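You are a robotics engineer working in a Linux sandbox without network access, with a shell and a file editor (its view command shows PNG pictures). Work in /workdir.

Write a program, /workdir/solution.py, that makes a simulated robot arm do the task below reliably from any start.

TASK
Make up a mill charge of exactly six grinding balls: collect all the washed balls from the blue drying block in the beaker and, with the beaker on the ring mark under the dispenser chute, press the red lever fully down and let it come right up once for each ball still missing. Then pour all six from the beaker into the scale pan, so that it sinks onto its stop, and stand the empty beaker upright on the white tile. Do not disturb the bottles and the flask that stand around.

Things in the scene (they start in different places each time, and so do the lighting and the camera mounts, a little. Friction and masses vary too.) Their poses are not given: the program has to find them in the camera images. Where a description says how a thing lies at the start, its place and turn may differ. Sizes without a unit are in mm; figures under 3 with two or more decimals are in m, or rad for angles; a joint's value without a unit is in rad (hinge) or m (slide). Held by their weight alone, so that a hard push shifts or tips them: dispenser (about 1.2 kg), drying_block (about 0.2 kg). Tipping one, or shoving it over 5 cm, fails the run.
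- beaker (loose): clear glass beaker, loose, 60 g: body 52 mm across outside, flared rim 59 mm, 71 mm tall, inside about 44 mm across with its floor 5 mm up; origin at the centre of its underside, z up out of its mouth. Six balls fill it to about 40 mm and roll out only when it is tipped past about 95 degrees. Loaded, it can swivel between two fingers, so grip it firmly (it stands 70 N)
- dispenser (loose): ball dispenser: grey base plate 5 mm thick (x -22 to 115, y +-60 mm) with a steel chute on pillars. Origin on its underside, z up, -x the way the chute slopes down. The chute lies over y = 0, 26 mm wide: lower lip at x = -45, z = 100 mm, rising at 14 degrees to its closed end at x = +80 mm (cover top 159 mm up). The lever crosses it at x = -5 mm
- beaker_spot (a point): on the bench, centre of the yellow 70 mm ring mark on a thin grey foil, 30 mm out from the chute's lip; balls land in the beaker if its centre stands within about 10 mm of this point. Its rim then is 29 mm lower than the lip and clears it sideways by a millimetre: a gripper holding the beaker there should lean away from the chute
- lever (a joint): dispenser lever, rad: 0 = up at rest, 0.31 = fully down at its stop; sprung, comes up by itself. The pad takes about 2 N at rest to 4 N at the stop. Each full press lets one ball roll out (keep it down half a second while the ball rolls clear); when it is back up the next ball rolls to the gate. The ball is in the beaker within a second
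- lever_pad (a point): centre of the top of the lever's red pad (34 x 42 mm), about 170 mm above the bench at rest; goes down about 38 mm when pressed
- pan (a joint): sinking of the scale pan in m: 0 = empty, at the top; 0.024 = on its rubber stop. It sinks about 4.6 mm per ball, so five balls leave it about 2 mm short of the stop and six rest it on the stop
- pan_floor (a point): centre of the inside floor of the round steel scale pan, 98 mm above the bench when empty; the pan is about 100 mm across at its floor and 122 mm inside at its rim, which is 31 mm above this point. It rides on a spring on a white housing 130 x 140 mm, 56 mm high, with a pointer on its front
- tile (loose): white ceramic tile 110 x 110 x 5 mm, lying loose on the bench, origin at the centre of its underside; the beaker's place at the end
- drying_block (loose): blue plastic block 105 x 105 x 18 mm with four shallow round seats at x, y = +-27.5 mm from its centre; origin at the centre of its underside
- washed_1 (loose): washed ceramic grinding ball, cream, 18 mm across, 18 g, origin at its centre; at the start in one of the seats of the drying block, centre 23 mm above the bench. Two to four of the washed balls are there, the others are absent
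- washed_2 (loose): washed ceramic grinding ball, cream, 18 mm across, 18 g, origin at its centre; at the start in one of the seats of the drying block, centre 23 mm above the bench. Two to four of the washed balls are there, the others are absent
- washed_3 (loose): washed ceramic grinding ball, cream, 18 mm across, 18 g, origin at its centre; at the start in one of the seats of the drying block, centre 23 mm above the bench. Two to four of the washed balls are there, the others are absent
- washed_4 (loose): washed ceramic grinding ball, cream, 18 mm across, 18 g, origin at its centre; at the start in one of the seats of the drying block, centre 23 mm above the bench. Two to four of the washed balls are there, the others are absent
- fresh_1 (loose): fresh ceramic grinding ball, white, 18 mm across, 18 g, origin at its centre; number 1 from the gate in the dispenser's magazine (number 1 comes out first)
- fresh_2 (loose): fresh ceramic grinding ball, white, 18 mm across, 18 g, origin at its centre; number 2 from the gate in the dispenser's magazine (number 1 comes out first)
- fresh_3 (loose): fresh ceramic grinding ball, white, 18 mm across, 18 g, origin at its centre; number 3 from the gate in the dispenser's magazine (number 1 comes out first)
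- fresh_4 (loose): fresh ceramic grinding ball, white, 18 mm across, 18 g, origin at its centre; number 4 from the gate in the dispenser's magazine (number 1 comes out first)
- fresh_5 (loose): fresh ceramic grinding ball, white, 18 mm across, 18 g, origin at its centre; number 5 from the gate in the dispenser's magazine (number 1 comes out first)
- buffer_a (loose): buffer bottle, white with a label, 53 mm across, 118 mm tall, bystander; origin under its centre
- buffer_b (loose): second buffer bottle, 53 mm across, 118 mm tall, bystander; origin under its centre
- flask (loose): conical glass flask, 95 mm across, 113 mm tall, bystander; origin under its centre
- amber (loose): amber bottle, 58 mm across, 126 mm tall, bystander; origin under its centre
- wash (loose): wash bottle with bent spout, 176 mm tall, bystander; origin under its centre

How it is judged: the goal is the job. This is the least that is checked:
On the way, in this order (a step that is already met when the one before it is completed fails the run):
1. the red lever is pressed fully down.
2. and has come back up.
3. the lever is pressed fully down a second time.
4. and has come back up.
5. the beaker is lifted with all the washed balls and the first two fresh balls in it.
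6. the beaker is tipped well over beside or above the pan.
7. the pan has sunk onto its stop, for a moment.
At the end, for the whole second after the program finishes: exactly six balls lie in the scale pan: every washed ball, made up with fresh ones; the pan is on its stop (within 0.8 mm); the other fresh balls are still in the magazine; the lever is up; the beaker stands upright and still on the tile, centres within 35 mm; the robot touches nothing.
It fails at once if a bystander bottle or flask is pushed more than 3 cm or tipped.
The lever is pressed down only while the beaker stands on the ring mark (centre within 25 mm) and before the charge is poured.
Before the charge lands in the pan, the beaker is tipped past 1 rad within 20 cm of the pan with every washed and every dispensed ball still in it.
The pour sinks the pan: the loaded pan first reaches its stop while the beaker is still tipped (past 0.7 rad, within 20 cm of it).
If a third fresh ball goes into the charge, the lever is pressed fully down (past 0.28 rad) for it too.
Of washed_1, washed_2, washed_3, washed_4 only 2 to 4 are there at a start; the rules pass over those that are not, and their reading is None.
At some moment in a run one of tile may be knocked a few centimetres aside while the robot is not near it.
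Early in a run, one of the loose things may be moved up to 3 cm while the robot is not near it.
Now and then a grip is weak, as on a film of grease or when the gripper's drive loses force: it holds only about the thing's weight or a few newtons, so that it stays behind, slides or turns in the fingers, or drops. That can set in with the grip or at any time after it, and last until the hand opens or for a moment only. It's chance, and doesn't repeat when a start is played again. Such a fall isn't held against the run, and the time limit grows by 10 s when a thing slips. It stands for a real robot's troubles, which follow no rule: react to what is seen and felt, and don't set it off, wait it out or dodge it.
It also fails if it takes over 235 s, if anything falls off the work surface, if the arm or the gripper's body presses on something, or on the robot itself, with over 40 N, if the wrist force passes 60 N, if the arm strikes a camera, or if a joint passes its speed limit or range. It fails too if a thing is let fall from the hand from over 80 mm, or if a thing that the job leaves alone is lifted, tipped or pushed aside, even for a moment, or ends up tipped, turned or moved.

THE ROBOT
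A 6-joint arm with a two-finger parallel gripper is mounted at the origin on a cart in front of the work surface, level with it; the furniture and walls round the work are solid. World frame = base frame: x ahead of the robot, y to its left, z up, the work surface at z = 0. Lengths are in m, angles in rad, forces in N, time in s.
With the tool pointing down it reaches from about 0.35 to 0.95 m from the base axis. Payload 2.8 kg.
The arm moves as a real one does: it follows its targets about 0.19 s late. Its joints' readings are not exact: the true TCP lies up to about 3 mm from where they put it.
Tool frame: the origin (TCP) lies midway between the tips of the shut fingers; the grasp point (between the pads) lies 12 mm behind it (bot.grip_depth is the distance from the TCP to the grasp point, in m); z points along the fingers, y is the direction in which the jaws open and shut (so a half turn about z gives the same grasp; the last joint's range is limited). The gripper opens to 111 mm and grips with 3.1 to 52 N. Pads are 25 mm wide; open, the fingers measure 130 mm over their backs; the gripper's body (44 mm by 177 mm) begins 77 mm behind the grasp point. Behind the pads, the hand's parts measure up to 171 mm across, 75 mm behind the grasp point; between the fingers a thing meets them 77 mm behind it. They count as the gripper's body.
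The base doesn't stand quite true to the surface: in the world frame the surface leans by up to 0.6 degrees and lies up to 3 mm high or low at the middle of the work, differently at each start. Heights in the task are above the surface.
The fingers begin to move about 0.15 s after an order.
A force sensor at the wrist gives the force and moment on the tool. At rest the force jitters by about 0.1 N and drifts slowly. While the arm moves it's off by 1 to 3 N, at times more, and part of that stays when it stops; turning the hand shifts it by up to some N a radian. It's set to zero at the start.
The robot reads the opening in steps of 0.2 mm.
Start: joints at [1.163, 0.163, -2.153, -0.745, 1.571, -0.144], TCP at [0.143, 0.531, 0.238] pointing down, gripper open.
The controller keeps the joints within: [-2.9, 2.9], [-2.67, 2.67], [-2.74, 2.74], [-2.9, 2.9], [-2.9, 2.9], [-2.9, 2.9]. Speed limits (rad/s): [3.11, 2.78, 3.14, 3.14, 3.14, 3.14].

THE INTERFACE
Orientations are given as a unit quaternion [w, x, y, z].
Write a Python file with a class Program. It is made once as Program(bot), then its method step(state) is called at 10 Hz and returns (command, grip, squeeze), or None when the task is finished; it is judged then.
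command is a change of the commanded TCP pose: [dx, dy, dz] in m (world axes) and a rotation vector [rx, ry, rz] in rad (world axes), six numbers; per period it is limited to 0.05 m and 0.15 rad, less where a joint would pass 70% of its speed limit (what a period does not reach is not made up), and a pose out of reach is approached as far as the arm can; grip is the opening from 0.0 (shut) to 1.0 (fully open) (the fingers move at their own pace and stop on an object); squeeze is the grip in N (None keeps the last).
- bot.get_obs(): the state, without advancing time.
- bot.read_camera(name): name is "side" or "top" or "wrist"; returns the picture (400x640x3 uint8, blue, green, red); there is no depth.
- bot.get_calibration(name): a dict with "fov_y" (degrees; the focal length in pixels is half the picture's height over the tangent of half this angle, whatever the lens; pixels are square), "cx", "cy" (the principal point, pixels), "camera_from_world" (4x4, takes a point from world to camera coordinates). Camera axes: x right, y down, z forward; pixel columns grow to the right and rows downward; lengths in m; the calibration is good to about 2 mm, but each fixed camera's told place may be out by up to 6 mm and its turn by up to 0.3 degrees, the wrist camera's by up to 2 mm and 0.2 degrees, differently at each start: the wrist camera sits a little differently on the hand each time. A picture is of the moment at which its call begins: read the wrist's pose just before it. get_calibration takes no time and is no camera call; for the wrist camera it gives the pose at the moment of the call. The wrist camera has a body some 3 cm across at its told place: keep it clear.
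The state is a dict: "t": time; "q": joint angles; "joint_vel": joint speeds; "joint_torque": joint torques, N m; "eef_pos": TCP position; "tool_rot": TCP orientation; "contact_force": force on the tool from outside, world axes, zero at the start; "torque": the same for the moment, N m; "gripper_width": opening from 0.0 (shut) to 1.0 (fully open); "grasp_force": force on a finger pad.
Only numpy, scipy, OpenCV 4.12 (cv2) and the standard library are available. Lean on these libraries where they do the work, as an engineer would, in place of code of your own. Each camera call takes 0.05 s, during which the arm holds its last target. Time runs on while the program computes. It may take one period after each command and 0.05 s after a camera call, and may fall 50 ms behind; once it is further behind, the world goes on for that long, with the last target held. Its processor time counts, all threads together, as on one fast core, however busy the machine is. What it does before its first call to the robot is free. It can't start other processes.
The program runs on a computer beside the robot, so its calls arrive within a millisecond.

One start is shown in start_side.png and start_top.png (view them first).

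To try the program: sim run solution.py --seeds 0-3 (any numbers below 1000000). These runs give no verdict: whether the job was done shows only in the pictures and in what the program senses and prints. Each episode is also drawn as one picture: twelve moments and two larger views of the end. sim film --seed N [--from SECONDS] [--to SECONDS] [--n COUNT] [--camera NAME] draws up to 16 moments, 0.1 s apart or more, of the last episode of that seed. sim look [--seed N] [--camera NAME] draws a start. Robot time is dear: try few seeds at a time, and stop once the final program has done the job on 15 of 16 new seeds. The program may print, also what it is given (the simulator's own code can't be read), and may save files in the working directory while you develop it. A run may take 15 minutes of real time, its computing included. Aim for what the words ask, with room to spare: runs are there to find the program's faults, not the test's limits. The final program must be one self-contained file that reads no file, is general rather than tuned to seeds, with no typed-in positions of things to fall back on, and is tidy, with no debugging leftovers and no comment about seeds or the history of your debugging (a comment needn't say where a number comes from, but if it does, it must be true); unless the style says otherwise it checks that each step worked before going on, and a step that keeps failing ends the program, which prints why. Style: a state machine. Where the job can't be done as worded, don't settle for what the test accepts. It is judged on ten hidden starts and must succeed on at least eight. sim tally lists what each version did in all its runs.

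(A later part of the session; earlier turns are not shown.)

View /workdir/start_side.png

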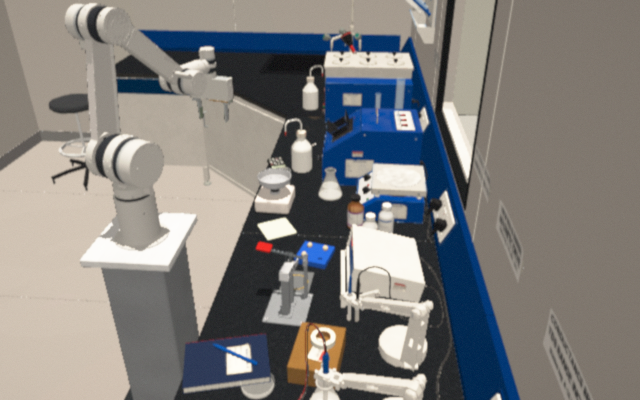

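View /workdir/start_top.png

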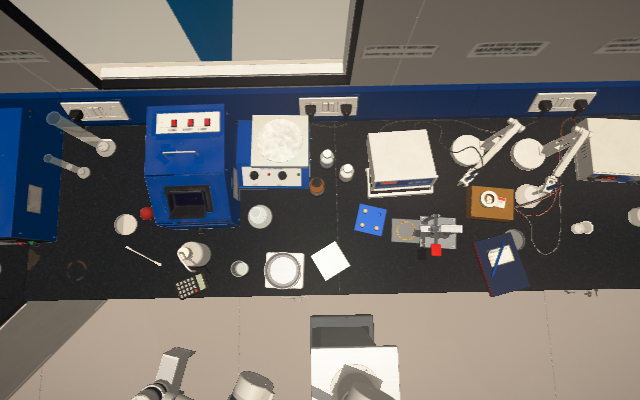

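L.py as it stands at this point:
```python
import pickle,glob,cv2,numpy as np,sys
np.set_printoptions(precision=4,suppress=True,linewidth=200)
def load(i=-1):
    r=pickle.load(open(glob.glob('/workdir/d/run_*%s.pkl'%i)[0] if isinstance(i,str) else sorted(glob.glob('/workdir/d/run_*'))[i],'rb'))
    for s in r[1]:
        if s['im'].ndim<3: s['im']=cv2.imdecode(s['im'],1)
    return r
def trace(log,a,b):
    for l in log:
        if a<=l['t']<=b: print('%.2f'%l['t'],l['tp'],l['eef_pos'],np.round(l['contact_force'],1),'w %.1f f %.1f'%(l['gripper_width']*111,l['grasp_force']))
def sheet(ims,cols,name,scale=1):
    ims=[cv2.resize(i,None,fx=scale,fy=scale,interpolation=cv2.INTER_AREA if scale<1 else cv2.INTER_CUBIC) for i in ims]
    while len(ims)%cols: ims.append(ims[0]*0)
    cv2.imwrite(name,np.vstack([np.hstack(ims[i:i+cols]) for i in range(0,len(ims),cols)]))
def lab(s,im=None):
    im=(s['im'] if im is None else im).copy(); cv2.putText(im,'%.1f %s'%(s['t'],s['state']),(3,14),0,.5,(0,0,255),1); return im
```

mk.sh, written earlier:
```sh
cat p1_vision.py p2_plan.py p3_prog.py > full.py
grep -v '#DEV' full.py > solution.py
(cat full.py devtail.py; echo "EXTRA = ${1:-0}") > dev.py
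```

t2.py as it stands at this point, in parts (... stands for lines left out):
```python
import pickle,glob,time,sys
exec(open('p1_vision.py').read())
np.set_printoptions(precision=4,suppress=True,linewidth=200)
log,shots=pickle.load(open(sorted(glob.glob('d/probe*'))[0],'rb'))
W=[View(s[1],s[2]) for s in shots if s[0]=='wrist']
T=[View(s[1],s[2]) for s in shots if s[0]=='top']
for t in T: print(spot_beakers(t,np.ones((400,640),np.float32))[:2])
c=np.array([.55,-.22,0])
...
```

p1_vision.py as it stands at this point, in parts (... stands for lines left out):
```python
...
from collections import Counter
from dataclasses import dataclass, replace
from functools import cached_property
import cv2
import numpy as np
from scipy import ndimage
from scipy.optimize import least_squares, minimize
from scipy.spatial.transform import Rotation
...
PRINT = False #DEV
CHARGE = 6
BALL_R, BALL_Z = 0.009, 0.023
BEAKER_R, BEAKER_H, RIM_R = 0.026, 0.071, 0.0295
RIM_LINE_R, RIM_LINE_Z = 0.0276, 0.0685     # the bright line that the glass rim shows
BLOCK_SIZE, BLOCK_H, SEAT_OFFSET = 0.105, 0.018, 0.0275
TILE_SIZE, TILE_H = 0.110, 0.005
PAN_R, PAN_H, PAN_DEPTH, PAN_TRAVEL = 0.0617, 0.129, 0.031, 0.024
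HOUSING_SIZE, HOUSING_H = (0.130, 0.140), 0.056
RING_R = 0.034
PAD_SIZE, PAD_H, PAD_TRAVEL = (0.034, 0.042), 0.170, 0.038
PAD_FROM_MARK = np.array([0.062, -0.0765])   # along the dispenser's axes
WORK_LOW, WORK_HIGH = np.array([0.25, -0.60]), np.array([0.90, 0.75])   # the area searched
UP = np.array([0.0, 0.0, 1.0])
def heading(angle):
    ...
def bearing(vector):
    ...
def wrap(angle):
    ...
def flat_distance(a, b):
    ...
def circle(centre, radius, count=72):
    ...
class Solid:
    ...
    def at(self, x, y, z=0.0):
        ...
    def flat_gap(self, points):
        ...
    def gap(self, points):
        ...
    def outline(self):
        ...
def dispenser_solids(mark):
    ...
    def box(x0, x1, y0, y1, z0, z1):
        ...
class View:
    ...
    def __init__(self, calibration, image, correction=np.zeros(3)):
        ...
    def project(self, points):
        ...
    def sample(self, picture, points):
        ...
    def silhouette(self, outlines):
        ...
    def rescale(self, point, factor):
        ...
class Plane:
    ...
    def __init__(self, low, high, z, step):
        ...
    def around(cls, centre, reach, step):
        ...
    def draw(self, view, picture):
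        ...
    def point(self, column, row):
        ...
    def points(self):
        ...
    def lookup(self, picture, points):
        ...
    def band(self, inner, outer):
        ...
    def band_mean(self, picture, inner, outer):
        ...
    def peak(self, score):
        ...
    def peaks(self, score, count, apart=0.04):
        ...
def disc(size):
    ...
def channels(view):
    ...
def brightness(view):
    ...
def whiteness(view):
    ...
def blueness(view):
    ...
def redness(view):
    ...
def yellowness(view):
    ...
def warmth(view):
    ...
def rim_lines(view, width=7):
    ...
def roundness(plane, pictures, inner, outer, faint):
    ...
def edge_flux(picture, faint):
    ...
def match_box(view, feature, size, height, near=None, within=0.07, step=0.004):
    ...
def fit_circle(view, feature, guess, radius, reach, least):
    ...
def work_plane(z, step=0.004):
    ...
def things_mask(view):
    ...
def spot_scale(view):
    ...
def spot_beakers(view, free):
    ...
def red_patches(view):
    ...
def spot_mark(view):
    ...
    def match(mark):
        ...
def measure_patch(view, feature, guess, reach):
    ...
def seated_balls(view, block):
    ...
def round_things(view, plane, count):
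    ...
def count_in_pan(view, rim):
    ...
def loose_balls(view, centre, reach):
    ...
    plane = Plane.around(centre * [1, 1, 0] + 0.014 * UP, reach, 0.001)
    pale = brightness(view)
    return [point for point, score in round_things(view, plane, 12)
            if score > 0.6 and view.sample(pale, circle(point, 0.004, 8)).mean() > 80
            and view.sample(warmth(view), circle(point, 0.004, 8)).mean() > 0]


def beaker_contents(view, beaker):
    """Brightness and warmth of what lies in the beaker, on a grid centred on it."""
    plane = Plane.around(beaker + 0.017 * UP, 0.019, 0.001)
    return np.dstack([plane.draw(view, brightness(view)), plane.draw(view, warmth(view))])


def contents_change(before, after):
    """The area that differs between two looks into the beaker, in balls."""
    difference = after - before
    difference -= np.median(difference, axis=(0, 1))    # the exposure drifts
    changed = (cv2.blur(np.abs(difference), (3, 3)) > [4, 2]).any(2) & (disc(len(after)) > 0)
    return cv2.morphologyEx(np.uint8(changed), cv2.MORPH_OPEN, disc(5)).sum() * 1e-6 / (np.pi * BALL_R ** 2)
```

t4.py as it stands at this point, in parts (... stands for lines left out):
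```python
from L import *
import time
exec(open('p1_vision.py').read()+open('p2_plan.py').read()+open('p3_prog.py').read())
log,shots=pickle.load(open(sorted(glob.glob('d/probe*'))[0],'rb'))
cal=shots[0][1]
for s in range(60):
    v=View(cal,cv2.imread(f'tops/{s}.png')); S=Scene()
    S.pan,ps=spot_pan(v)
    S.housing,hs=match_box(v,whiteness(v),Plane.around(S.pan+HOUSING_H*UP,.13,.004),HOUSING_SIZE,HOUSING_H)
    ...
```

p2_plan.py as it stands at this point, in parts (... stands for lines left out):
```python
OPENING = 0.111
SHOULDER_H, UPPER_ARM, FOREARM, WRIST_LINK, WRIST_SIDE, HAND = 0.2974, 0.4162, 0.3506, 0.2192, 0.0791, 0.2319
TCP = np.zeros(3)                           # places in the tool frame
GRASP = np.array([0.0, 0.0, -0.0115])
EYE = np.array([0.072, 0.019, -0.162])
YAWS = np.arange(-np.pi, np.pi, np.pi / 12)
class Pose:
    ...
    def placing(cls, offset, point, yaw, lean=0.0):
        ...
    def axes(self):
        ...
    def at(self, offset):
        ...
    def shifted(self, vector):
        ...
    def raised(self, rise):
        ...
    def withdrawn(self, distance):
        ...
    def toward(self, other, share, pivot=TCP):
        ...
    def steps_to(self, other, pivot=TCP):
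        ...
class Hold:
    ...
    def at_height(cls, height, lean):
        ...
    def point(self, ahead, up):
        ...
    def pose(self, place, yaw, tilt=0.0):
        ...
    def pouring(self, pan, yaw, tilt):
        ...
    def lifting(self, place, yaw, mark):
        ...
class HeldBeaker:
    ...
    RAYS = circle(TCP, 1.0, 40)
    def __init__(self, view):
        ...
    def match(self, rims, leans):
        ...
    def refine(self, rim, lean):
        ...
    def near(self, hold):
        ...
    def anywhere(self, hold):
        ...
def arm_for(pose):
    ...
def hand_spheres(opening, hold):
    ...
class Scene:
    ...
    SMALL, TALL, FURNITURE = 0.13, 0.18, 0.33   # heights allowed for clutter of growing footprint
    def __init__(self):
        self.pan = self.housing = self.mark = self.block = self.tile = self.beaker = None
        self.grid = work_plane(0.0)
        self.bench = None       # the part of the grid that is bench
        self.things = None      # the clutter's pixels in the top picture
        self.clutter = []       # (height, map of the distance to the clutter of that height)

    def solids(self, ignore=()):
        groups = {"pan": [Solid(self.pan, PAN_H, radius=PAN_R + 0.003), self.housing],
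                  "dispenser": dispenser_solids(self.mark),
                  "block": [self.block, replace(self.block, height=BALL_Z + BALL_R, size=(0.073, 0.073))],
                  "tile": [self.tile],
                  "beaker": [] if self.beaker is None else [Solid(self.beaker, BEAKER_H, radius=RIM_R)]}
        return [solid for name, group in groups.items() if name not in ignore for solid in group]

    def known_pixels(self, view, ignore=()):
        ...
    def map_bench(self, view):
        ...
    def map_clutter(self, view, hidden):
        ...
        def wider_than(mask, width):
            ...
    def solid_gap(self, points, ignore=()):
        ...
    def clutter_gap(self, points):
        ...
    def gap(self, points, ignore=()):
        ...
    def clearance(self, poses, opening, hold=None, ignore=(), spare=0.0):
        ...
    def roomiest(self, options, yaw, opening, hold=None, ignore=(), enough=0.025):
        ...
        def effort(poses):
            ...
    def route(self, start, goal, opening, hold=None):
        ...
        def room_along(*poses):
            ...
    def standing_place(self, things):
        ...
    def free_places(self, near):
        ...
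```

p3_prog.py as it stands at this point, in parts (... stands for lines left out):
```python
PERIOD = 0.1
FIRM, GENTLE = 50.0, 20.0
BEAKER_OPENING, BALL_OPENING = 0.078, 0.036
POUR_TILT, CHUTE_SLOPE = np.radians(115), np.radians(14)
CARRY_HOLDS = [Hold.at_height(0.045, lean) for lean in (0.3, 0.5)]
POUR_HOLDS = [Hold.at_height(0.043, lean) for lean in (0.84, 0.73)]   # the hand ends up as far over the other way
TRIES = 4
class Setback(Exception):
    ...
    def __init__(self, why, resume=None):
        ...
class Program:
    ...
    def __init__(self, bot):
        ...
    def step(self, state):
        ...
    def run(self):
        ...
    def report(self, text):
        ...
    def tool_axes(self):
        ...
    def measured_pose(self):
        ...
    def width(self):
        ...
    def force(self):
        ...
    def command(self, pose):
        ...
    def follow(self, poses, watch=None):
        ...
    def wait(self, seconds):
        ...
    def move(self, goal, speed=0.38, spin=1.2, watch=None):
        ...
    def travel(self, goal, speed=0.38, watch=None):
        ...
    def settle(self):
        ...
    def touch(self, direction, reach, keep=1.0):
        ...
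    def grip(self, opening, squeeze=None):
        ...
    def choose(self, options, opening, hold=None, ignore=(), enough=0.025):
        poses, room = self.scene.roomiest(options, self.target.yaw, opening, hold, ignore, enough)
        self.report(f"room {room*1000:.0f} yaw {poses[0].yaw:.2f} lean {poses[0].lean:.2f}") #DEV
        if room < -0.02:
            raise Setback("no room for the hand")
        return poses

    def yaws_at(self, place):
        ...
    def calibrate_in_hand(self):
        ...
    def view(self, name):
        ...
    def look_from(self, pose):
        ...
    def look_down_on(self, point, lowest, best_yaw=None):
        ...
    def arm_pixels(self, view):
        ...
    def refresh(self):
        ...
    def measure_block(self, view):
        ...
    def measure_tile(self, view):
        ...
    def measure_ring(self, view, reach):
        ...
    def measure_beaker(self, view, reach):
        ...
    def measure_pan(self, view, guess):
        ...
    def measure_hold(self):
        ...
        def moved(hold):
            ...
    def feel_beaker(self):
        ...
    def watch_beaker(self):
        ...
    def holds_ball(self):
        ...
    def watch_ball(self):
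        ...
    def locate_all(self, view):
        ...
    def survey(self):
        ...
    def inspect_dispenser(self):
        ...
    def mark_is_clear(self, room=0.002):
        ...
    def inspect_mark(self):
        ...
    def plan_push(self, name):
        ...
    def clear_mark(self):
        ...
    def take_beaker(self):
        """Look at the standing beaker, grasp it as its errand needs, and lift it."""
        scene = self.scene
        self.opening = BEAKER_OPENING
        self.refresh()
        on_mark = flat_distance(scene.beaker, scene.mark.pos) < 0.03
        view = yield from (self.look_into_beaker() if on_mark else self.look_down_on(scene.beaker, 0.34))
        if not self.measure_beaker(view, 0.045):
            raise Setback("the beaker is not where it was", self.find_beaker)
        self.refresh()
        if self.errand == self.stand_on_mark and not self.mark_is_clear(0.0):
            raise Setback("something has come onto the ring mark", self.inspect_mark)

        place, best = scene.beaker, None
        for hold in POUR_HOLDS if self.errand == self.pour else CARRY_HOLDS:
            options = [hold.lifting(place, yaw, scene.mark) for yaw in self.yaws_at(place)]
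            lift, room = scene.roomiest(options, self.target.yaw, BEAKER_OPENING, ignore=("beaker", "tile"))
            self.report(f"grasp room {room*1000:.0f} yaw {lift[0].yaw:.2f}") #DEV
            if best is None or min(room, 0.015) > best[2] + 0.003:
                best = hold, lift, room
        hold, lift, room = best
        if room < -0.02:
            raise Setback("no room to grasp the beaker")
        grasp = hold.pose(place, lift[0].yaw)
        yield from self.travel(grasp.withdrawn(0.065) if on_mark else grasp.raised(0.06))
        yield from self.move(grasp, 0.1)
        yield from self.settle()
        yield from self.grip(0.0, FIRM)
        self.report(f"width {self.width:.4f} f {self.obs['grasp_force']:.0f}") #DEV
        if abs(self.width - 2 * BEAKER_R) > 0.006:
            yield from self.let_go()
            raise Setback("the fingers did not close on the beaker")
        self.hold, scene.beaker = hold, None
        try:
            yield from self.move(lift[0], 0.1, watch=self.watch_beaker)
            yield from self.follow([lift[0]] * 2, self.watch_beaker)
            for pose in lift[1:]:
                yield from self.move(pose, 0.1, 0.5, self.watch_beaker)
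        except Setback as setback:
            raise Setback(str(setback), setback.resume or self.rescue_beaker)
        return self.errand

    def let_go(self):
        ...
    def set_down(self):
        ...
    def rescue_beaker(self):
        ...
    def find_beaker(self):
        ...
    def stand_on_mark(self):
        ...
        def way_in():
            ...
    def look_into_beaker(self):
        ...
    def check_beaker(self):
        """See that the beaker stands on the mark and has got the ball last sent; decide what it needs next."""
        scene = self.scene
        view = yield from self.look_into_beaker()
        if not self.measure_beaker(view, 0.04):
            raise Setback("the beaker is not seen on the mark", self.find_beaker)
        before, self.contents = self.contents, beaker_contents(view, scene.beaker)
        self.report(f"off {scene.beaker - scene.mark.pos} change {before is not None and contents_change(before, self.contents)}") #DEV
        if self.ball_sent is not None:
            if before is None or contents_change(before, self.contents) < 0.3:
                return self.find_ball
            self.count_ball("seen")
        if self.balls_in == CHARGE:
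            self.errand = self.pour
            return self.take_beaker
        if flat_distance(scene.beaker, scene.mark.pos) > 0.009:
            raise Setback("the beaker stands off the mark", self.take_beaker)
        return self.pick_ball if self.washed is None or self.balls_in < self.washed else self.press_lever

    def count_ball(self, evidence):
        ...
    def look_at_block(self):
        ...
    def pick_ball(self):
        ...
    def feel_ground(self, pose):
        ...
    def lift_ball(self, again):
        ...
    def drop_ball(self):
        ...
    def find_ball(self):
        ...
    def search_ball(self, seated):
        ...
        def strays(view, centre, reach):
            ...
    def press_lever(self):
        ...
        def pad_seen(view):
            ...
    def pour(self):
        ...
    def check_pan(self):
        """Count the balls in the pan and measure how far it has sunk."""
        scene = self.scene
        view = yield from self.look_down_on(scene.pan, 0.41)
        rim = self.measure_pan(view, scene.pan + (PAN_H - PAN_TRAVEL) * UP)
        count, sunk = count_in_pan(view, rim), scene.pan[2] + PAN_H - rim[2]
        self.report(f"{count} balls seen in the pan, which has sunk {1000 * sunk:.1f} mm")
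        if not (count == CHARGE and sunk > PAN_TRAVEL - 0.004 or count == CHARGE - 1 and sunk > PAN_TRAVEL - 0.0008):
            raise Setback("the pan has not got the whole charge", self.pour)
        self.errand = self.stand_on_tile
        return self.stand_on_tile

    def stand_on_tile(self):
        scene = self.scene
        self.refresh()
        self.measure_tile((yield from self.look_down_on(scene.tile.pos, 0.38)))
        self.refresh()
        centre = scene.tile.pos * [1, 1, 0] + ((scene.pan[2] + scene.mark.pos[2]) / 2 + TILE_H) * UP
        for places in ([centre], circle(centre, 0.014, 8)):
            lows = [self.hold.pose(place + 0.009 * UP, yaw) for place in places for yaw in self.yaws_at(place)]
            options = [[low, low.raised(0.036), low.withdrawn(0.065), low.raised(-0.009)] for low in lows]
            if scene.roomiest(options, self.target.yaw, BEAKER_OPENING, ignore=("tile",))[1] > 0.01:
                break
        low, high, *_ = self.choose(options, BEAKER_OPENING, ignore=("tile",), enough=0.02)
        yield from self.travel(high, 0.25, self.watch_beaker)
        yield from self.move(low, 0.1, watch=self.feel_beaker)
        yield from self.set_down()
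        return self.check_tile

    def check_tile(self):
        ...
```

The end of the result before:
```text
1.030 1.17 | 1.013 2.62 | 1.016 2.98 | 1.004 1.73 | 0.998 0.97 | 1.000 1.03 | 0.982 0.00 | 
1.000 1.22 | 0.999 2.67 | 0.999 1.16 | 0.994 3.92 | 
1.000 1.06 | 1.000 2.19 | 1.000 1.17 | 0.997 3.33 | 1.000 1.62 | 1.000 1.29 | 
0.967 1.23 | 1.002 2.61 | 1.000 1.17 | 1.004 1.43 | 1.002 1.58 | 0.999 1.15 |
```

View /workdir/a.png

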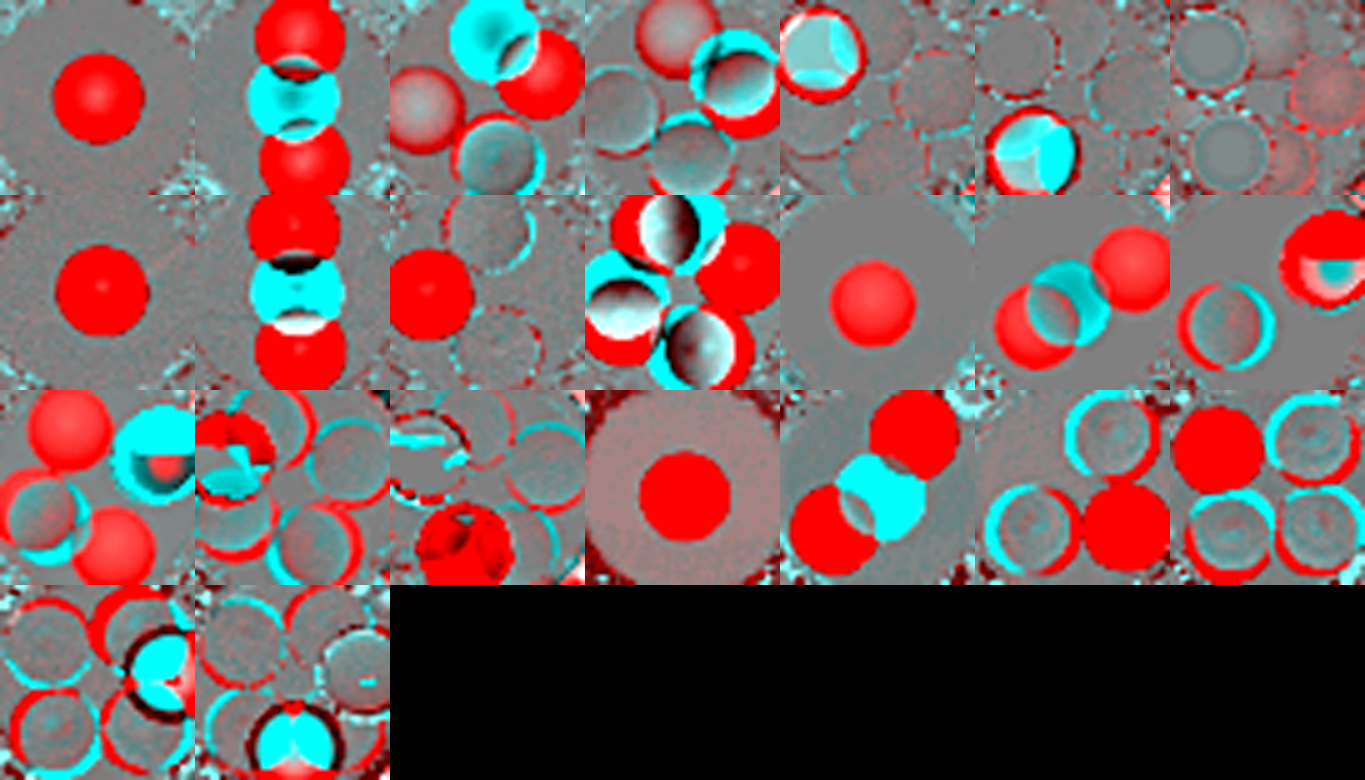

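```bash
cd /workdir; cat > ed.py <<'E'
class F:
    def __init__(s,n): s.n=n; s.s=open('/workdir/'+n).read()
    def sub(s,a,b):
        assert a in s.s,a
        s.s=s.s.replace(a,b); return s
    def cut(s,a,b,new):
        i=s.s.index(a); j=s.s.index(b,i) if b else len(s.s); s.s=s.s[:i]+new+s.s[j:]; return s
    def save(s): open('/workdir/'+s.n,'w').write(s.s)
E
python3 - <<'E'
from ed import F
F('p1_vision.py').cut("def beaker_contents",None,'''def beaker_contents(view, beaker):
    """A picture of what lies in the beaker, centred on it."""
    return Plane.around(beaker + 0.017 * UP, 0.019, 0.001).draw(view, np.float32(view.image))


def contents_change(before, after):
    """The area that differs between two looks into the beaker, in balls; the exposure may have drifted."""
    gain = np.median((after + 1) / (before + 1))
    white = 255 * min(gain, 1)
    difference = np.minimum(after, white) - np.minimum(gain * before, white)
    grey_and_warm = np.dstack([difference.mean(2), difference[..., 2] - difference[..., 0]])
    changed = (cv2.blur(np.abs(grey_and_warm), (3, 3)) > [4, 2]).any(2) & (disc(len(after)) > 0)
    return cv2.morphologyEx(np.uint8(changed), cv2.MORPH_OPEN, disc(5)).sum() * 0.001 ** 2 / (np.pi * BALL_R ** 2)
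''').save()
F('p2_plan.py').sub("Solid(self.pan, PAN_H, radius","Solid(self.pan, PAN_H - self.sunk, radius").sub("        self.grid = work_plane(0.0)\n","        self.sunk = 0.0         # how far the pan has sunk\n        self.grid = work_plane(0.0)\n").save()
F('p3_prog.py').sub("self.contents) < 0.3","self.contents) < 0.5").sub("if room < -0.02:","if room < NO_ROOM:").sub("TRIES = 4\n","NO_ROOM = -0.03     # the clutter is mapped about this much wider than it is at the hand's height\nTRIES = 4\n").sub("        self.errand = self.stand_on_tile\n","        self.errand, scene.sunk = self.stand_on_tile, sunk\n").sub('''[1] > 0.01:
                break
''','''[1] > 0.008:
                break
        else:
            if self.hold.lean > 0.6:
                raise Setback("no room at the tile for a hand that leans so far", self.rescue_beaker)
''').save()
E
sh mk.sh; python3 mock.py 55 | tail -22; time sim run dev.py --seeds 28,11,37,19 > o.txt; grep -v -E 'balls \[a|  block \[|  width|  beaker \[| room ' o.txt
```

```text
  91.5 s  width 0.0520 f 50
  93.4 s  pour
  93.4 s  room 62 yaw -2.09 lean 0.84
 104.4 s  check_pan
 105.7 s  6 balls seen in the pan, which has sunk 24.0 mm
 105.7 s  stand_on_tile
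 107.0 s  setback: no room at the tile for a hand that leans so far
 107.0 s  rescue_beaker
Traceback (most recent call last):
  File "/workdir/mock.py", line 47, in <module>
    while m.step2() is not None: pass
          ~~~~~~~^^
  File "/workdir/mock.py", line 28, in step2
    t=time.time(); r=s.step(o); s.worst=max(s.worst,time.time()-t); return r
                     ~~~~~~^^^
  File "<string>", line 730, in step
  File "<string>", line 737, in run
  File "<string>", line 1164, in rescue_beaker
  File "<string>", line 958, in measure_hold
AttributeError: 'NoneType' object has no attribute 'image'

55 AttributeError: 'NoneType' object has no attribute 'image' cpu 0.44 {} ['setback: no room at the tile for a hand that leans so far'] 
seed 28: ran (142.28 s, 1.08 s of it while the program computed)
  peaks (forces smoothed over 0.04 s; joint_speed as a share of its limit): {'wrist_N': 28.07, 'joint_speed': 0.49}
  printed:
    id 1799226131589
       0.0 s  survey
       3.8 s  pan [0.488  0.1926 0.1306] 0.96
       3.8 s  inspect_dispenser
       6.5 s  ring [ 0.5021 -0.1903 -0.0032] 0.42
       6.5 s  inspect_mark
       7.8 s  setback: something lies on the ring mark
       7.8 s  clear_mark
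       7.8 s  push [(np.float64(-0.031), np.float64(-1.9167635892654558), 0.55, array([0.3391, 0.9407, 0.    ]), np.float64(0.041))]
      16.3 s  inspect_mark
      17.7 s  take_beaker
      24.1 s  stand_on_mark
      24.4 s  setback: the grip on the beaker is weak
      24.4 s  rescue_beaker
      24.6 s  rescue [0.4374 0.3713 0.0803] tilt 0.00 w 0.0535 f 49
      27.6 s  down [0.4417 0.376  0.0076] [0.4416 0.3736 0.0397]
      28.9 s  take_beaker
      33.9 s  stand_on_mark
      39.4 s  ring [ 0.5016 -0.1884  0.0039] 0.74
      43.2 s  down [ 0.5004 -0.1946  0.005 ] [ 0.5001 -0.1982  0.0376]
      44.5 s  check_beaker
      45.7 s  off [ 0.0006 -0.0056  0.0072] change False
      45.7 s  pick_ball
      50.6 s  ground [ 0.4899 -0.1324  0.0197] [ 0.4892 -0.1326  0.0265]
      52.5 s  drop_ball
      56.4 s  check_beaker
      58.0 s  off [ 0.0006 -0.0056  0.0072] change 1.2339420279223492
      58.0 s  ball 1 is in the beaker (seen)
      58.0 s  pick_ball
      62.4 s  drop_ball
      66.1 s  check_beaker
      67.7 s  off [ 0.     -0.0052  0.0072] change 2.6840203983151736
      67.7 s  ball 2 is in the beaker (seen)
      67.7 s  press_lever
      73.6 s  press 0.02930044009777445 [ 2.6347 -0.8456  5.8131] [-0.0024 -0.001   0.    ]
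      74.9 s  check_beaker
      77.4 s  off [ 0.0009 -0.0044  0.007 ] change 1.791966766664303
      77.4 s  ball 3 is in the beaker (seen)
      77.4 s  press_lever
      83.3 s  press 0.02921869727525369 [ 3.234  -0.4459  5.8609] [-0.0032 -0.0012  0.    ]
      84.6 s  check_beaker
      87.0 s  off [ 0.001  -0.004   0.0071] change 3.9690491980941807
      87.0 s  ball 4 is in the beaker (seen)
      87.0 s  press_lever
      92.9 s  press 0.029222004321443836 [ 2.2269 -0.9002  5.6496] [-0.004  -0.0015  0.    ]
      94.2 s  check_beaker
      96.7 s  off [ 0.0012 -0.0034  0.0072] change 1.4540081220741057
      96.7 s  ball 5 is in the beaker (seen)
      96.7 s  press_lever
     102.4 s  press 0.028639021978308386 [0.9949 1.358  6.5254] [-0.0048 -0.0019  0.    ]
     103.7 s  check_beaker
     106.1 s  off [ 0.001  -0.0032  0.0069] change 1.253590786328756
     106.1 s  ball 6 is in the beaker (seen)
     106.1 s  take_beaker
     112.0 s  pour
     125.1 s  check_pan
     126.5 s  pan [0.4885 0.192  0.1064] 0.81
    pan balls [0.96, 0.92, 0.79, 0.74, 0.72, 0.68, 0.51, 0.5, 0.46]
     126.5 s  6 balls seen in the pan, which has sunk 24.2 mm
     126.5 s  stand_on_tile
     126.5 s  the tile has moved
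     128.2 s  tile [0.446 0.024 0.   ] 0.92
     137.5 s  down [0.4456 0.0248 0.009 ] [0.4443 0.0326 0.0428]
     138.8 s  check_tile
     140.8 s  tile [0.444 0.024 0.   ] 0.92
     140.8 s  the beaker stands 0 mm from the tile's centre
     140.8 s  done: six balls in the pan, beaker on the tile
seed 11: ran (127.57 s, 1.12 s of it while the program computed)
  peaks (forces smoothed over 0.04 s; joint_speed as a share of its limit): {'wrist_N': 15.39, 'joint_speed': 0.65}
  printed:
    id 1799226131559
       0.0 s  survey
       3.8 s  pan [0.4723 0.2743 0.1241] 0.93
       3.8 s  inspect_dispenser
       6.6 s  ring [ 0.4851 -0.169  -0.0006] 1.00
       6.6 s  inspect_mark
       6.6 s  take_beaker
       9.7 s  the dispenser has moved
      13.8 s  stand_on_mark
      19.2 s  ring [ 0.4851 -0.1682 -0.0009] 1.00
      24.1 s  down [ 0.4849 -0.1678  0.002 ] [ 0.4838 -0.1709  0.0335]
      25.4 s  check_beaker
      26.5 s  off [0.0005 0.0007 0.0007] change False
      26.5 s  pick_ball
      32.7 s  ground [0.6625 0.0151 0.0151] [0.6622 0.0146 0.0217]
      34.6 s  drop_ball
      38.5 s  check_beaker
      43.2 s  off [0.0006 0.0008 0.0005] change 1.2378717796036305
      43.2 s  ball 1 is in the beaker (seen)
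      43.2 s  pick_ball
      43.2 s  the block has moved
      48.6 s  drop_ball
      52.5 s  check_beaker
      53.7 s  off [0.0004 0.0003 0.001 ] change 1.340045323316946
      53.7 s  ball 2 is in the beaker (seen)
      53.7 s  press_lever
      60.3 s  press 0.035823633156868324 [2.6893 0.4122 6.4302] [-0.0025 -0.0023  0.    ]
      61.8 s  check_beaker
      64.2 s  off [0.0004 0.0028 0.0004] change 3.548565768197074
      64.2 s  ball 3 is in the beaker (seen)
      64.2 s  press_lever
      70.8 s  press 0.035734989478178145 [2.7633 0.537  6.6618] [-0.0037 -0.0028  0.    ]
      72.3 s  check_beaker
      74.8 s  off [0.0015 0.0056 0.0006] change 3.0612765597181846
      74.8 s  ball 4 is in the beaker (seen)
      74.8 s  press_lever
      81.4 s  press 0.03573119901940944 [2.6443 0.608  6.75  ] [-0.0051 -0.0035  0.    ]
      82.9 s  check_beaker
      85.3 s  off [0.0014 0.0062 0.0005] change 1.1042602224400642
      85.3 s  ball 5 is in the beaker (seen)
      85.3 s  press_lever
      91.9 s  press 0.035728008592848186 [2.0578 0.8512 6.8917] [-0.0063 -0.0042  0.    ]
      93.4 s  check_beaker
      95.9 s  off [0.0015 0.0066 0.0001] change 2.723317915127987
      95.9 s  ball 6 is in the beaker (seen)
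      95.9 s  take_beaker
      95.9 s  the block has moved
     101.7 s  pour
     115.2 s  check_pan
     116.6 s  pan [0.4728 0.2747 0.1003] 0.81
    pan balls [0.97, 0.93, 0.83, 0.73, 0.69, 0.65, 0.54, 0.53, 0.5]
     116.6 s  6 balls seen in the pan, which has sunk 23.8 mm
     116.6 s  stand_on_tile
     116.6 s  the tile has moved
     116.6 s  the dispenser has moved
     118.7 s  tile [0.462 0.024 0.   ] 0.91
     122.8 s  down [0.4633 0.0242 0.0075] [0.4667 0.0168 0.0408]
     124.1 s  check_tile
     126.1 s  tile [0.462 0.022 0.   ] 0.91
     126.1 s  the beaker stands 3 mm from the tile's centre
     126.1 s  done: six balls in the pan, beaker on the tile
seed 37: ran (152.51 s, 1.21 s of it while the program computed)
  peaks (forces smoothed over 0.04 s; joint_speed as a share of its limit): {'wrist_N': 18.81, 'joint_speed': 0.45}
  printed:
    id 1799226131911
       0.0 s  survey
       3.6 s  pan [0.5507 0.2395 0.1256] 0.85
       3.6 s  inspect_dispenser
       6.1 s  ring [ 0.4526 -0.1137  0.0035] 0.46
       6.1 s  inspect_mark
       7.4 s  tile [ 0.458 -0.062  0.   ] 0.89
       7.4 s  setback: something lies on the ring mark
       7.4 s  clear_mark
       7.4 s  push [(np.float64(-0.001), np.float64(-1.8615926535897924), 0.55, array([0.2867, 0.958 , 0.    ]), np.float64(0.031)), (np.float64(-0.042), np.float64(-1.8615926535897929), 0.25, array([-0.958 ,  0.2867,  0.    ]), np.float64(0.07200000000000001))]
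      15.2 s  inspect_mark
      16.6 s  tile [ 0.4689 -0.0303  0.    ] 0.86
      16.6 s  take_beaker
      22.5 s  stand_on_mark
      22.9 s  setback: the grip on the beaker is weak
      22.9 s  rescue_beaker
      23.1 s  rescue [0.4091 0.272  0.0433] tilt 0.00 w 0.0544 f 9
      27.7 s  down [ 0.4108  0.2643 -0.0069] [0.4111 0.2611 0.0255]
      29.0 s  take_beaker
      34.4 s  stand_on_mark
      36.9 s  ring [ 0.4519 -0.1124  0.003 ] 0.82
      41.4 s  down [ 0.4539 -0.1187  0.0038] [ 0.4541 -0.1215  0.0363]
      42.7 s  check_beaker
      43.9 s  off [ 0.0037 -0.0047 -0.0005] change False
      43.9 s  pick_ball
      49.0 s  ground [0.5904 0.0443 0.0172] [0.5901 0.0437 0.0231]
      50.9 s  drop_ball
      55.5 s  check_beaker
      57.4 s  off [ 0.0038 -0.0047 -0.0005] change 1.2221527728785049
      57.4 s  ball 1 is in the beaker (seen)
      57.4 s  pick_ball
      62.5 s  drop_ball
      67.4 s  check_beaker
      69.3 s  off [ 0.0032 -0.0039 -0.0004] change 2.746896425215675
      69.3 s  ball 2 is in the beaker (seen)
      69.3 s  pick_ball
      74.2 s  drop_ball
      79.2 s  check_beaker
      81.1 s  off [ 0.003  -0.0036 -0.0005] change 1.6897932229509878
      81.1 s  ball 3 is in the beaker (seen)
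      81.1 s  pick_ball
      87.0 s  drop_ball
      92.2 s  check_beaker
      94.1 s  off [ 0.0027 -0.0044 -0.0005] change 2.232098954967816
      94.1 s  ball 4 is in the beaker (seen)
      94.1 s  press_lever
     102.2 s  press 0.03908091872943928 [ 4.2554 -0.3432  5.9283] [ 0.0013 -0.0008  0.    ]
     103.7 s  check_beaker
     107.0 s  off [ 0.0029 -0.0033 -0.0003] change 2.64472288150236
     107.0 s  ball 5 is in the beaker (seen)
     107.0 s  press_lever
     115.1 s  press 0.039078937078367126 [ 4.0448 -1.3651  5.7927] [ 0.0014 -0.0013  0.    ]
     116.6 s  check_beaker
     120.0 s  off [ 0.0026 -0.003  -0.0003] change 1.0688924573085317
     120.0 s  ball 6 is in the beaker (seen)
     120.0 s  take_beaker
     125.8 s  pour
     138.8 s  check_pan
     140.2 s  pan [0.5516 0.2392 0.1016] 0.72
    pan balls [0.98, 0.98, 0.97, 0.96, 0.91, 0.72, 0.55, 0.5, 0.48]
     140.2 s  6 balls seen in the pan, which has sunk 24.0 mm
     140.2 s  stand_on_tile
     142.6 s  tile [ 0.4689 -0.0303  0.    ] 0.85
     147.7 s  down [ 0.4683 -0.0302  0.0083] [ 0.4631 -0.036   0.0419]
     149.0 s  check_tile
     151.1 s  tile [ 0.4709 -0.0323  0.    ] 0.88
     151.1 s  the beaker stands 3 mm from the tile's centre
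     151.1 s  done: six balls in the pan, beaker on the tile
seed 19: ran (135.52 s, 1.32 s of it while the program computed)
  peaks (forces smoothed over 0.04 s; joint_speed as a share of its limit): {'wrist_N': 14.81, 'joint_speed': 0.65}
  printed:
    id 1799226132329
       0.0 s  survey
       3.8 s  pan [0.6143 0.2212 0.1291] 0.88
       3.8 s  inspect_dispenser
       6.5 s  ring [ 0.6163 -0.1763  0.0009] 1.00
       6.5 s  inspect_mark
       6.5 s  take_beaker
      10.0 s  the tile has moved
      14.1 s  stand_on_mark
      20.2 s  ring [ 0.6147 -0.1738  0.0005] 0.94
      24.8 s  down [ 0.6171 -0.1763  0.0015] [ 0.6187 -0.181   0.0357]
      26.1 s  check_beaker
      28.9 s  off [0.0036 0.0004 0.0011] change False
      28.9 s  pick_ball
      35.2 s  ground [ 0.5649 -0.0323  0.0165] [ 0.5645 -0.0327  0.0238]
      37.1 s  drop_ball
      41.3 s  check_beaker
      43.5 s  off [0.0037 0.0004 0.001 ] change 1.2025040144720982
      43.5 s  ball 1 is in the beaker (seen)
      43.5 s  pick_ball
      48.5 s  drop_ball
      52.9 s  check_beaker
      55.0 s  off [0.0029 0.0006 0.0016] change 2.7154584117654244
      55.0 s  ball 2 is in the beaker (seen)
      55.0 s  pick_ball
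      59.8 s  drop_ball
      64.4 s  check_beaker
      66.6 s  off [0.0029 0.0009 0.0016] change 2.0159626124973413
      66.6 s  ball 3 is in the beaker (seen)
      66.6 s  pick_ball
      71.5 s  drop_ball
      76.2 s  check_beaker
      78.3 s  off [0.0027 0.0007 0.0018] change 2.758685680259519
      78.3 s  ball 4 is in the beaker (seen)
      78.3 s  press_lever
      85.3 s  press 0.03732918803296749 [0.8453 0.4589 6.4388] [-0.0037 -0.0026  0.    ]
      86.8 s  check_beaker
      89.3 s  off [0.0029 0.0011 0.0006] change 1.5836899275563907
      89.3 s  ball 5 is in the beaker (seen)
      89.3 s  press_lever
      96.3 s  press 0.03723532925950278 [ 0.2575 -0.7653  7.5992] [-0.0054 -0.0035  0.    ]
      97.8 s  check_beaker
     100.2 s  off [0.0027 0.0011 0.0004] change 1.1003304707587827
     100.2 s  ball 6 is in the beaker (seen)
     100.2 s  take_beaker
     108.8 s  pour
     122.1 s  check_pan
     123.5 s  pan [0.6161 0.2201 0.1052] 0.86
    pan balls [0.96, 0.95, 0.94, 0.92, 0.71, 0.68, 0.49, 0.49, 0.37]
     123.5 s  6 balls seen in the pan, which has sunk 23.9 mm
     123.5 s  stand_on_tile
     125.0 s  tile [0.5   0.156 0.   ] 0.91
     130.5 s  down [0.5012 0.1568 0.0104] [0.5069 0.1526 0.0427]
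     131.8 s  check_tile
     134.1 s  tile [0.498 0.158 0.   ] 0.91
     134.1 s  the beaker stands 2 mm from the tile's centre
     134.1 s  done: six balls in the pan, beaker on the tile
seed 11 drawn, picture: /workdir/pics/film_14_11.png
seed 19 drawn, picture: /workdir/pics/film_14_19.png
seed 28 drawn, picture: /workdir/pics/film_14_28.png
seed 37 drawn, picture: /workdir/pics/film_14_37.png
4 run

real	4m11.512s
user	0m0.025s
sys	0m0.005s
```

```bash
cd /workdir; cat > t9.py <<'E'
from L import *
exec(open('full.py').read())
log,sh,m=load('1589'); trace(log,24.0,25.0); print()
log,sh,m=load('1911'); trace(log,22.5,26.5); print()
log,sh,m=load('1559'); trace(log,67.5,71.2); print()
o=[]
for i in ('1589','1559','1911','2329','6391'):
    log,sh,m=load(i)
    for s in [s for s in sh if s['state']=='check_beaker' and s['cam']=='wrist'][1:]:
        v=View(s['cal'],s['im']); r,seen=fit_circle(v,yellowness(v),s['mark'][0],RING_R,.02,10); print((r-s['mark'][0])*1000//.1/10,'%.2f'%seen,end=' ')
    s=[s for s in sh if s['state']=='check_pan'][-1]; v=View(s['cal'],s['im'])
    rim,_=fit_circle(v,rim_lines(v,9),s['pan']+.105*UP,PAN_R,.03,10)
    pl=Plane.around(rim - (PAN_DEPTH - BALL_R) * UP, 0.07, 0.00075); f=round_things(v,pl,9); im=pl.draw(v,v.image); im=cv2.resize(im,None,fx=2,fy=2)
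    for p,sc in f:
        c=tuple(((p-pl.origin)[:2]/pl.step*2).astype(int)); cv2.circle(im,c,24,(0,255,0)); cv2.putText(im,'%.2f'%sc,c,0,.4,(0,0,255))
    o.append(im); print()
sheet(o,5,'a.png')
E
python3 t9.py
```

View /workdir/a.png

```text
24.03 [0.4362 0.3681 0.0784] [0.4343 0.3669 0.065 ] [-0.6 -0.4 -1.3] w 53.1 f 49.9
24.13 [0.4362 0.3681 0.0812] [0.4353 0.3677 0.0728] [-0.2  0.7 -0.8] w 53.1 f 49.9
24.23 [0.4362 0.3681 0.0857] [0.4362 0.3683 0.0791] [-0.6 -0.3  0.1] w 53.1 f 49.9
24.33 [0.4362 0.3681 0.0976] [0.436  0.3682 0.0831] [-0.4 -0.  -0.1] w 53.1 f 49.9
24.43 [0.4362 0.3681 0.1143] [0.4354 0.3677 0.0894] [-0.2  1.  -0.8] w 54.4 f 8.8
24.53 [0.4362 0.3681 0.1143] [0.4357 0.368  0.1016] [ 1.  -0.1 -0.5] w 53.5 f 49.5
24.63 [0.4362 0.3681 0.1143] [0.4374 0.3692 0.1131] [ 0.3 -0.2  0. ] w 53.5 f 49.5
24.78 [0.4367 0.3686 0.1106] [0.4369 0.3688 0.1157] [-0.1  0.2 -0.4] w 53.5 f 49.5
24.88 [0.4379 0.3698 0.1019] [0.4368 0.3687 0.1154] [ 0.9 -0.1  0.2] w 53.5 f 49.5
24.98 [0.4392 0.3711 0.0914] [0.437  0.3691 0.1108] [0.8 0.1 0.2] w 53.5 f 49.5

22.59 [0.4056 0.2971 0.0764] [0.4036 0.2982 0.0733] [ 0.3  0.  -0.9] w 52.6 f 49.9
22.69 [0.4064 0.291  0.0766] [0.4037 0.2983 0.0759] [ 0.1  0.5 -1.3] w 52.6 f 49.9
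22.79 [0.4076 0.2814 0.0769] [0.4045 0.298  0.0769] [ 0.   1.4 -1. ] w 52.6 f 49.9
22.94 [0.4091 0.2686 0.0773] [0.4063 0.2878 0.0769] [-0.4 -0.2 -1.3] w 54.2 f 10.7
23.04 [0.4091 0.2686 0.0773] [0.4077 0.2785 0.0772] [ 1.4  1.4 -1.7] w 54.4 f 8.7
23.14 [0.4091 0.2686 0.0773] [0.4088 0.272  0.0777] [ 0.5  0.5 -1.4] w 54.4 f 8.7
23.29 [0.4092 0.2681 0.0774] [0.4094 0.2696 0.078 ] [ 0.2  0.2 -0.8] w 54.4 f 8.7
23.39 [0.4095 0.267  0.0777] [0.4096 0.2691 0.0784] [ 0.3  0.2 -1.5] w 54.4 f 8.7
23.49 [0.4098 0.2655 0.078 ] [0.4101 0.2685 0.0794] [ 0.7 -0.  -1.2] w 54.4 f 8.7
23.59 [0.4102 0.2638 0.0784] [0.4109 0.2676 0.0812] [ 1.  -0.5  0.3] w 54.4 f 8.7
23.69 [0.4105 0.2623 0.0787] [0.4119 0.2666 0.083 ] [ 1.   0.7 -0.1] w 54.4 f 8.7
23.79 [0.4108 0.2611 0.0789] [0.4121 0.2652 0.0835] [ 1.  -0.3 -0.4] w 54.4 f 8.7
23.89 [0.4109 0.2607 0.079 ] [0.412  0.264  0.0834] [ 0.4 -0.3 -0.7] w 54.4 f 8.7
23.99 [0.4109 0.2607 0.0762] [0.412  0.263  0.0831] [ 0.3  0.5 -0.6] w 54.4 f 8.7
24.09 [0.4109 0.2607 0.0692] [0.4124 0.2623 0.0815] [ 0.3  0.7 -0.2] w 54.4 f 8.7
24.19 [0.4109 0.2607 0.06  ] [0.4125 0.2621 0.0767] [1.1 0.  0.1] w 54.4 f 8.7
24.29 [0.4109 0.2607 0.0509] [0.412  0.2616 0.0683] [ 0.4  0.1 -0.4] w 54.4 f 8.7
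24.39 [0.4109 0.2607 0.0438] [0.4112 0.2611 0.0582] [ 1.7 -0.2 -1. ] w 54.4 f 8.7
24.49 [0.4109 0.2607 0.041 ] [0.4104 0.2607 0.049 ] [ 0.6 -0.8 -0.7] w 54.4 f 8.7
24.59 [0.4109 0.2607 0.041 ] [0.4099 0.2604 0.043 ] [ 0.4  0.8 -0.2] w 54.4 f 8.7
24.69 [0.4109 0.2607 0.041 ] [0.4101 0.2605 0.0412] [ 0.5 -0.2 -0.4] w 54.4 f 8.7
24.79 [0.4109 0.2607 0.041 ] [0.4107 0.2608 0.0417] [ 0.7 -0.1 -1.1] w 54.4 f 8.7
24.89 [0.4109 0.2607 0.041 ] [0.4109 0.2609 0.0419] [ 0.7  0.1 -0.9] w 54.4 f 8.7
24.99 [0.4109 0.2607 0.0402] [0.411 0.261 0.042] [ 0.4  0.5 -0.9] w 54.4 f 8.7
25.09 [0.4109 0.2607 0.0394] [0.4112 0.2611 0.0421] [ 0.5  0.3 -0.6] w 54.4 f 8.7
25.19 [0.4109 0.2607 0.0386] [0.411  0.261  0.0412] [ 0.6  0.7 -0.6] w 54.4 f 8.7
25.29 [0.4109 0.2607 0.0378] [0.4107 0.2609 0.0398] [ 0.4  0.4 -1.1] w 54.4 f 8.7
25.39 [0.4109 0.2607 0.037 ] [0.4104 0.2607 0.0387] [ 0.4  0.3 -0.9] w 54.4 f 8.7
25.49 [0.4109 0.2607 0.0362] [0.4104 0.2607 0.0379] [ 0.3 -0.1 -0.6] w 54.4 f 8.7
25.59 [0.4109 0.2607 0.0354] [0.4103 0.2607 0.0371] [ 0.7  0.5 -0.6] w 54.4 f 8.7
25.69 [0.4109 0.2607 0.0346] [0.4103 0.2606 0.0363] [0.5 0.7 1.3] w 54.4 f 8.7
25.79 [0.4109 0.2607 0.0338] [0.4103 0.2606 0.0356] [0.5 0.1 1.1] w 54.4 f 8.7
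25.89 [0.4109 0.2607 0.033 ] [0.4102 0.2605 0.0347] [ 0.5 -0.1  1.1] w 54.4 f 8.7
25.99 [0.4109 0.2607 0.0322] [0.41   0.2605 0.0338] [0.6 0.3 0.9] w 54.4 f 8.7
26.09 [0.4109 0.2607 0.0314] [0.4099 0.2604 0.0329] [ 0.2 -0.2  0.7] w 54.4 f 8.7
26.19 [0.4109 0.2607 0.0306] [0.4106 0.2608 0.0324] [0.4 0.2 0.8] w 54.4 f 8.7
26.29 [0.4109 0.2607 0.0298] [0.4109 0.261  0.0318] [ 1.  -0.   0.9] w 54.4 f 8.7
26.39 [0.4109 0.2607 0.029 ] [0.411 0.261 0.031] [0.3 0.2 0.8] w 54.4 f 8.7
26.49 [0.4109 0.2607 0.0282] [0.411  0.2611 0.0302] [0.4 0.2 0.7] w 54.4 f 8.7

67.52 [ 0.3981 -0.2193  0.1542] [ 0.3985 -0.2169  0.1638] [-2.4  0.6  2. ] w 0.4 f 1.1
67.62 [ 0.3979 -0.2204  0.1497] [ 0.3981 -0.2182  0.1585] [-2.2  2.   3.4] w 0.4 f 1.2
67.72 [ 0.3977 -0.2213  0.1462] [ 0.3978 -0.2194  0.1535] [-3.9  1.4  3.3] w 0.4 f 1.6
67.82 [ 0.3976 -0.2219  0.1438] [ 0.3976 -0.2204  0.1494] [-3.4  0.8  3.7] w 0.4 f 1.6
67.92 [ 0.3976 -0.2221  0.1429] [ 0.3974 -0.2212  0.1462] [-2.4  1.8  2.9] w 0.4 f 1.6
68.02 [ 0.3976 -0.2221  0.1429] [ 0.3975 -0.2215  0.1443] [-2.8  1.4  3.5] w 0.4 f 1.7
68.12 [ 0.3976 -0.2221  0.1429] [ 0.3976 -0.2216  0.1437] [-2.8  2.   3.5] w 0.4 f 1.7
68.22 [ 0.3976 -0.2221  0.1429] [ 0.3979 -0.2217  0.1439] [-2.6  2.1  3.4] w 0.4 f 1.6
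68.32 [ 0.3976 -0.2223  0.1421] [ 0.398  -0.2217  0.1441] [-2.6  2.5  3.1] w 0.4 f 1.6
68.42 [ 0.3975 -0.2225  0.1414] [ 0.3982 -0.2219  0.144 ] [-2.9  2.3  3.9] w 0.4 f 1.7
68.52 [ 0.3975 -0.2226  0.1406] [ 0.3983 -0.222   0.1431] [-3.1  0.9  3.8] w 0.4 f 1.8
68.62 [ 0.3974 -0.2228  0.1398] [ 0.398  -0.2223  0.142 ] [-0.3  1.8  3.4] w 0.4 f 1.6
68.72 [ 0.3974 -0.223   0.139 ] [ 0.3979 -0.2224  0.1412] [-0.2  1.6  3.5] w 0.4 f 1.6
68.82 [ 0.3974 -0.2232  0.1383] [ 0.3978 -0.2226  0.1404] [0.4 0.8 3.7] w 0.4 f 1.6
68.92 [ 0.3973 -0.2234  0.1375] [ 0.3978 -0.2228  0.1396] [0.3 0.6 3.7] w 0.4 f 1.7
69.02 [ 0.3973 -0.2236  0.1367] [ 0.3978 -0.223   0.1389] [0.5 0.6 3.8] w 0.4 f 1.7
69.12 [ 0.3973 -0.2238  0.1359] [ 0.3977 -0.2231  0.1381] [0.7 0.4 4.1] w 0.4 f 1.7
69.22 [ 0.3972 -0.224   0.1352] [ 0.3976 -0.2233  0.1372] [1.  0.3 4. ] w 0.4 f 1.7
69.32 [ 0.3972 -0.2242  0.1344] [ 0.3976 -0.2235  0.1365] [ 1.6 -0.   4.2] w 0.4 f 1.7
69.42 [ 0.3972 -0.2244  0.1336] [ 0.3976 -0.2237  0.1357] [1.6 0.3 3.9] w 0.4 f 1.7
69.52 [ 0.3971 -0.2245  0.1328] [ 0.3975 -0.2239  0.1349] [ 1.8 -0.2  4.2] w 0.4 f 1.7
69.62 [ 0.3971 -0.2247  0.1321] [ 0.3977 -0.2241  0.1344] [0.4 2.7 9.4] w 0.4 f 4.5
69.72 [ 0.3973 -0.2239  0.1354] [ 0.3978 -0.2243  0.134 ] [-1.7  4.7 14.3] w 0.4 f 7.1
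69.82 [ 0.3973 -0.2238  0.1359] [ 0.3978 -0.2243  0.1339] [-1.4  4.9 14.3] w 0.4 f 7.1
69.92 [ 0.3973 -0.2237  0.1364] [ 0.3978 -0.2242  0.1343] [ 0.   3.6 10.3] w 0.4 f 5.0
70.02 [ 0.3972 -0.2241  0.1344] [ 0.3975 -0.2241  0.1347] [1.7 1.5 5.8] w 0.4 f 2.5
70.12 [ 0.3972 -0.2241  0.1344] [ 0.3975 -0.2241  0.1348] [1.6 1.5 5.1] w 0.4 f 2.3
70.22 [ 0.3972 -0.2241  0.1344] [ 0.3975 -0.2241  0.1348] [1.5 1.5 5.1] w 0.4 f 2.3
70.32 [ 0.3972 -0.2241  0.1344] [ 0.3975 -0.2241  0.1348] [1.4 1.4 5.3] w 0.4 f 2.3
70.42 [ 0.3972 -0.2241  0.1344] [ 0.3974 -0.224   0.1347] [2.4 0.8 6.3] w 0.4 f 3.0
70.52 [ 0.3972 -0.2241  0.1344] [ 0.3974 -0.224   0.1346] [2.3 0.4 6.8] w 0.4 f 3.0
70.62 [ 0.3972 -0.2241  0.1344] [ 0.3974 -0.224   0.1346] [2.4 0.7 6.8] w 0.4 f 3.0
70.72 [ 0.3972 -0.2241  0.1344] [ 0.3974 -0.224   0.1346] [2.5 0.3 6.7] w 0.4 f 3.0
70.82 [ 0.3972 -0.2241  0.1344] [ 0.3974 -0.224   0.1346] [2.8 0.5 6.7] w 0.4 f 3.0
70.92 [ 0.3973 -0.2239  0.1357] [ 0.3974 -0.224   0.1347] [2.4 0.4 6.7] w 0.4 f 3.0
71.02 [ 0.3974 -0.223   0.139 ] [ 0.3971 -0.2238  0.1345] [ 3.6 -1.8  7.6] w 0.4 f 3.4
71.12 [ 0.3976 -0.2218  0.144 ] [ 0.396  -0.2231  0.1351] [ 2.4 -0.2  3.4] w 0.4 f 1.6

[-0.4  1.9  7.1] 0.76 [-0.4  1.9  7.2] 0.74 [-1.7  2.5  7. ] 0.75 [-3.1  3.1  7.2] 0.75 [-4.4  3.6  6.9] 0.76 [-6.6  4.6  7.3] 0.75 
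[-0.3  0.2  1. ] 1.00 [-0.3  0.2  1. ] 1.00 [-2.6  1.3  0.8] 1.00 [-5.   2.3  0.4] 1.00 [-7.   3.   0.5] 1.00 [-9.4  3.8  0.6] 1.00 
[-0.4  1.  -0.5] 0.81 [-0.4  1.1 -0.5] 0.81 [-0.4  1.1 -0.5] 0.81 [-0.4  1.  -0.5] 0.81 [-0.4  0.8 -0.7] 0.82 [-0.5  0.5 -0.8] 0.82 
[-0.6  1.1  0.6] 0.97 [-0.6  1.1  0.6] 1.00 [-0.7  1.1  0.2] 1.00 [-0.7  1.1  0.4] 1.00 [-3.3  1.8  0. ] 0.96 [-5.8  2.4  0.1] 0.99 
[-0.7  0.2  0.9] 1.00 [-0.8  0.1  0.9] 0.99 [-1.9  0.7  0.8] 0.97 [-2.7  1.2  0.4] 0.97 [-4.2  1.8  0.1] 0.99 [-4.7  2.2  0.2] 1.00
```

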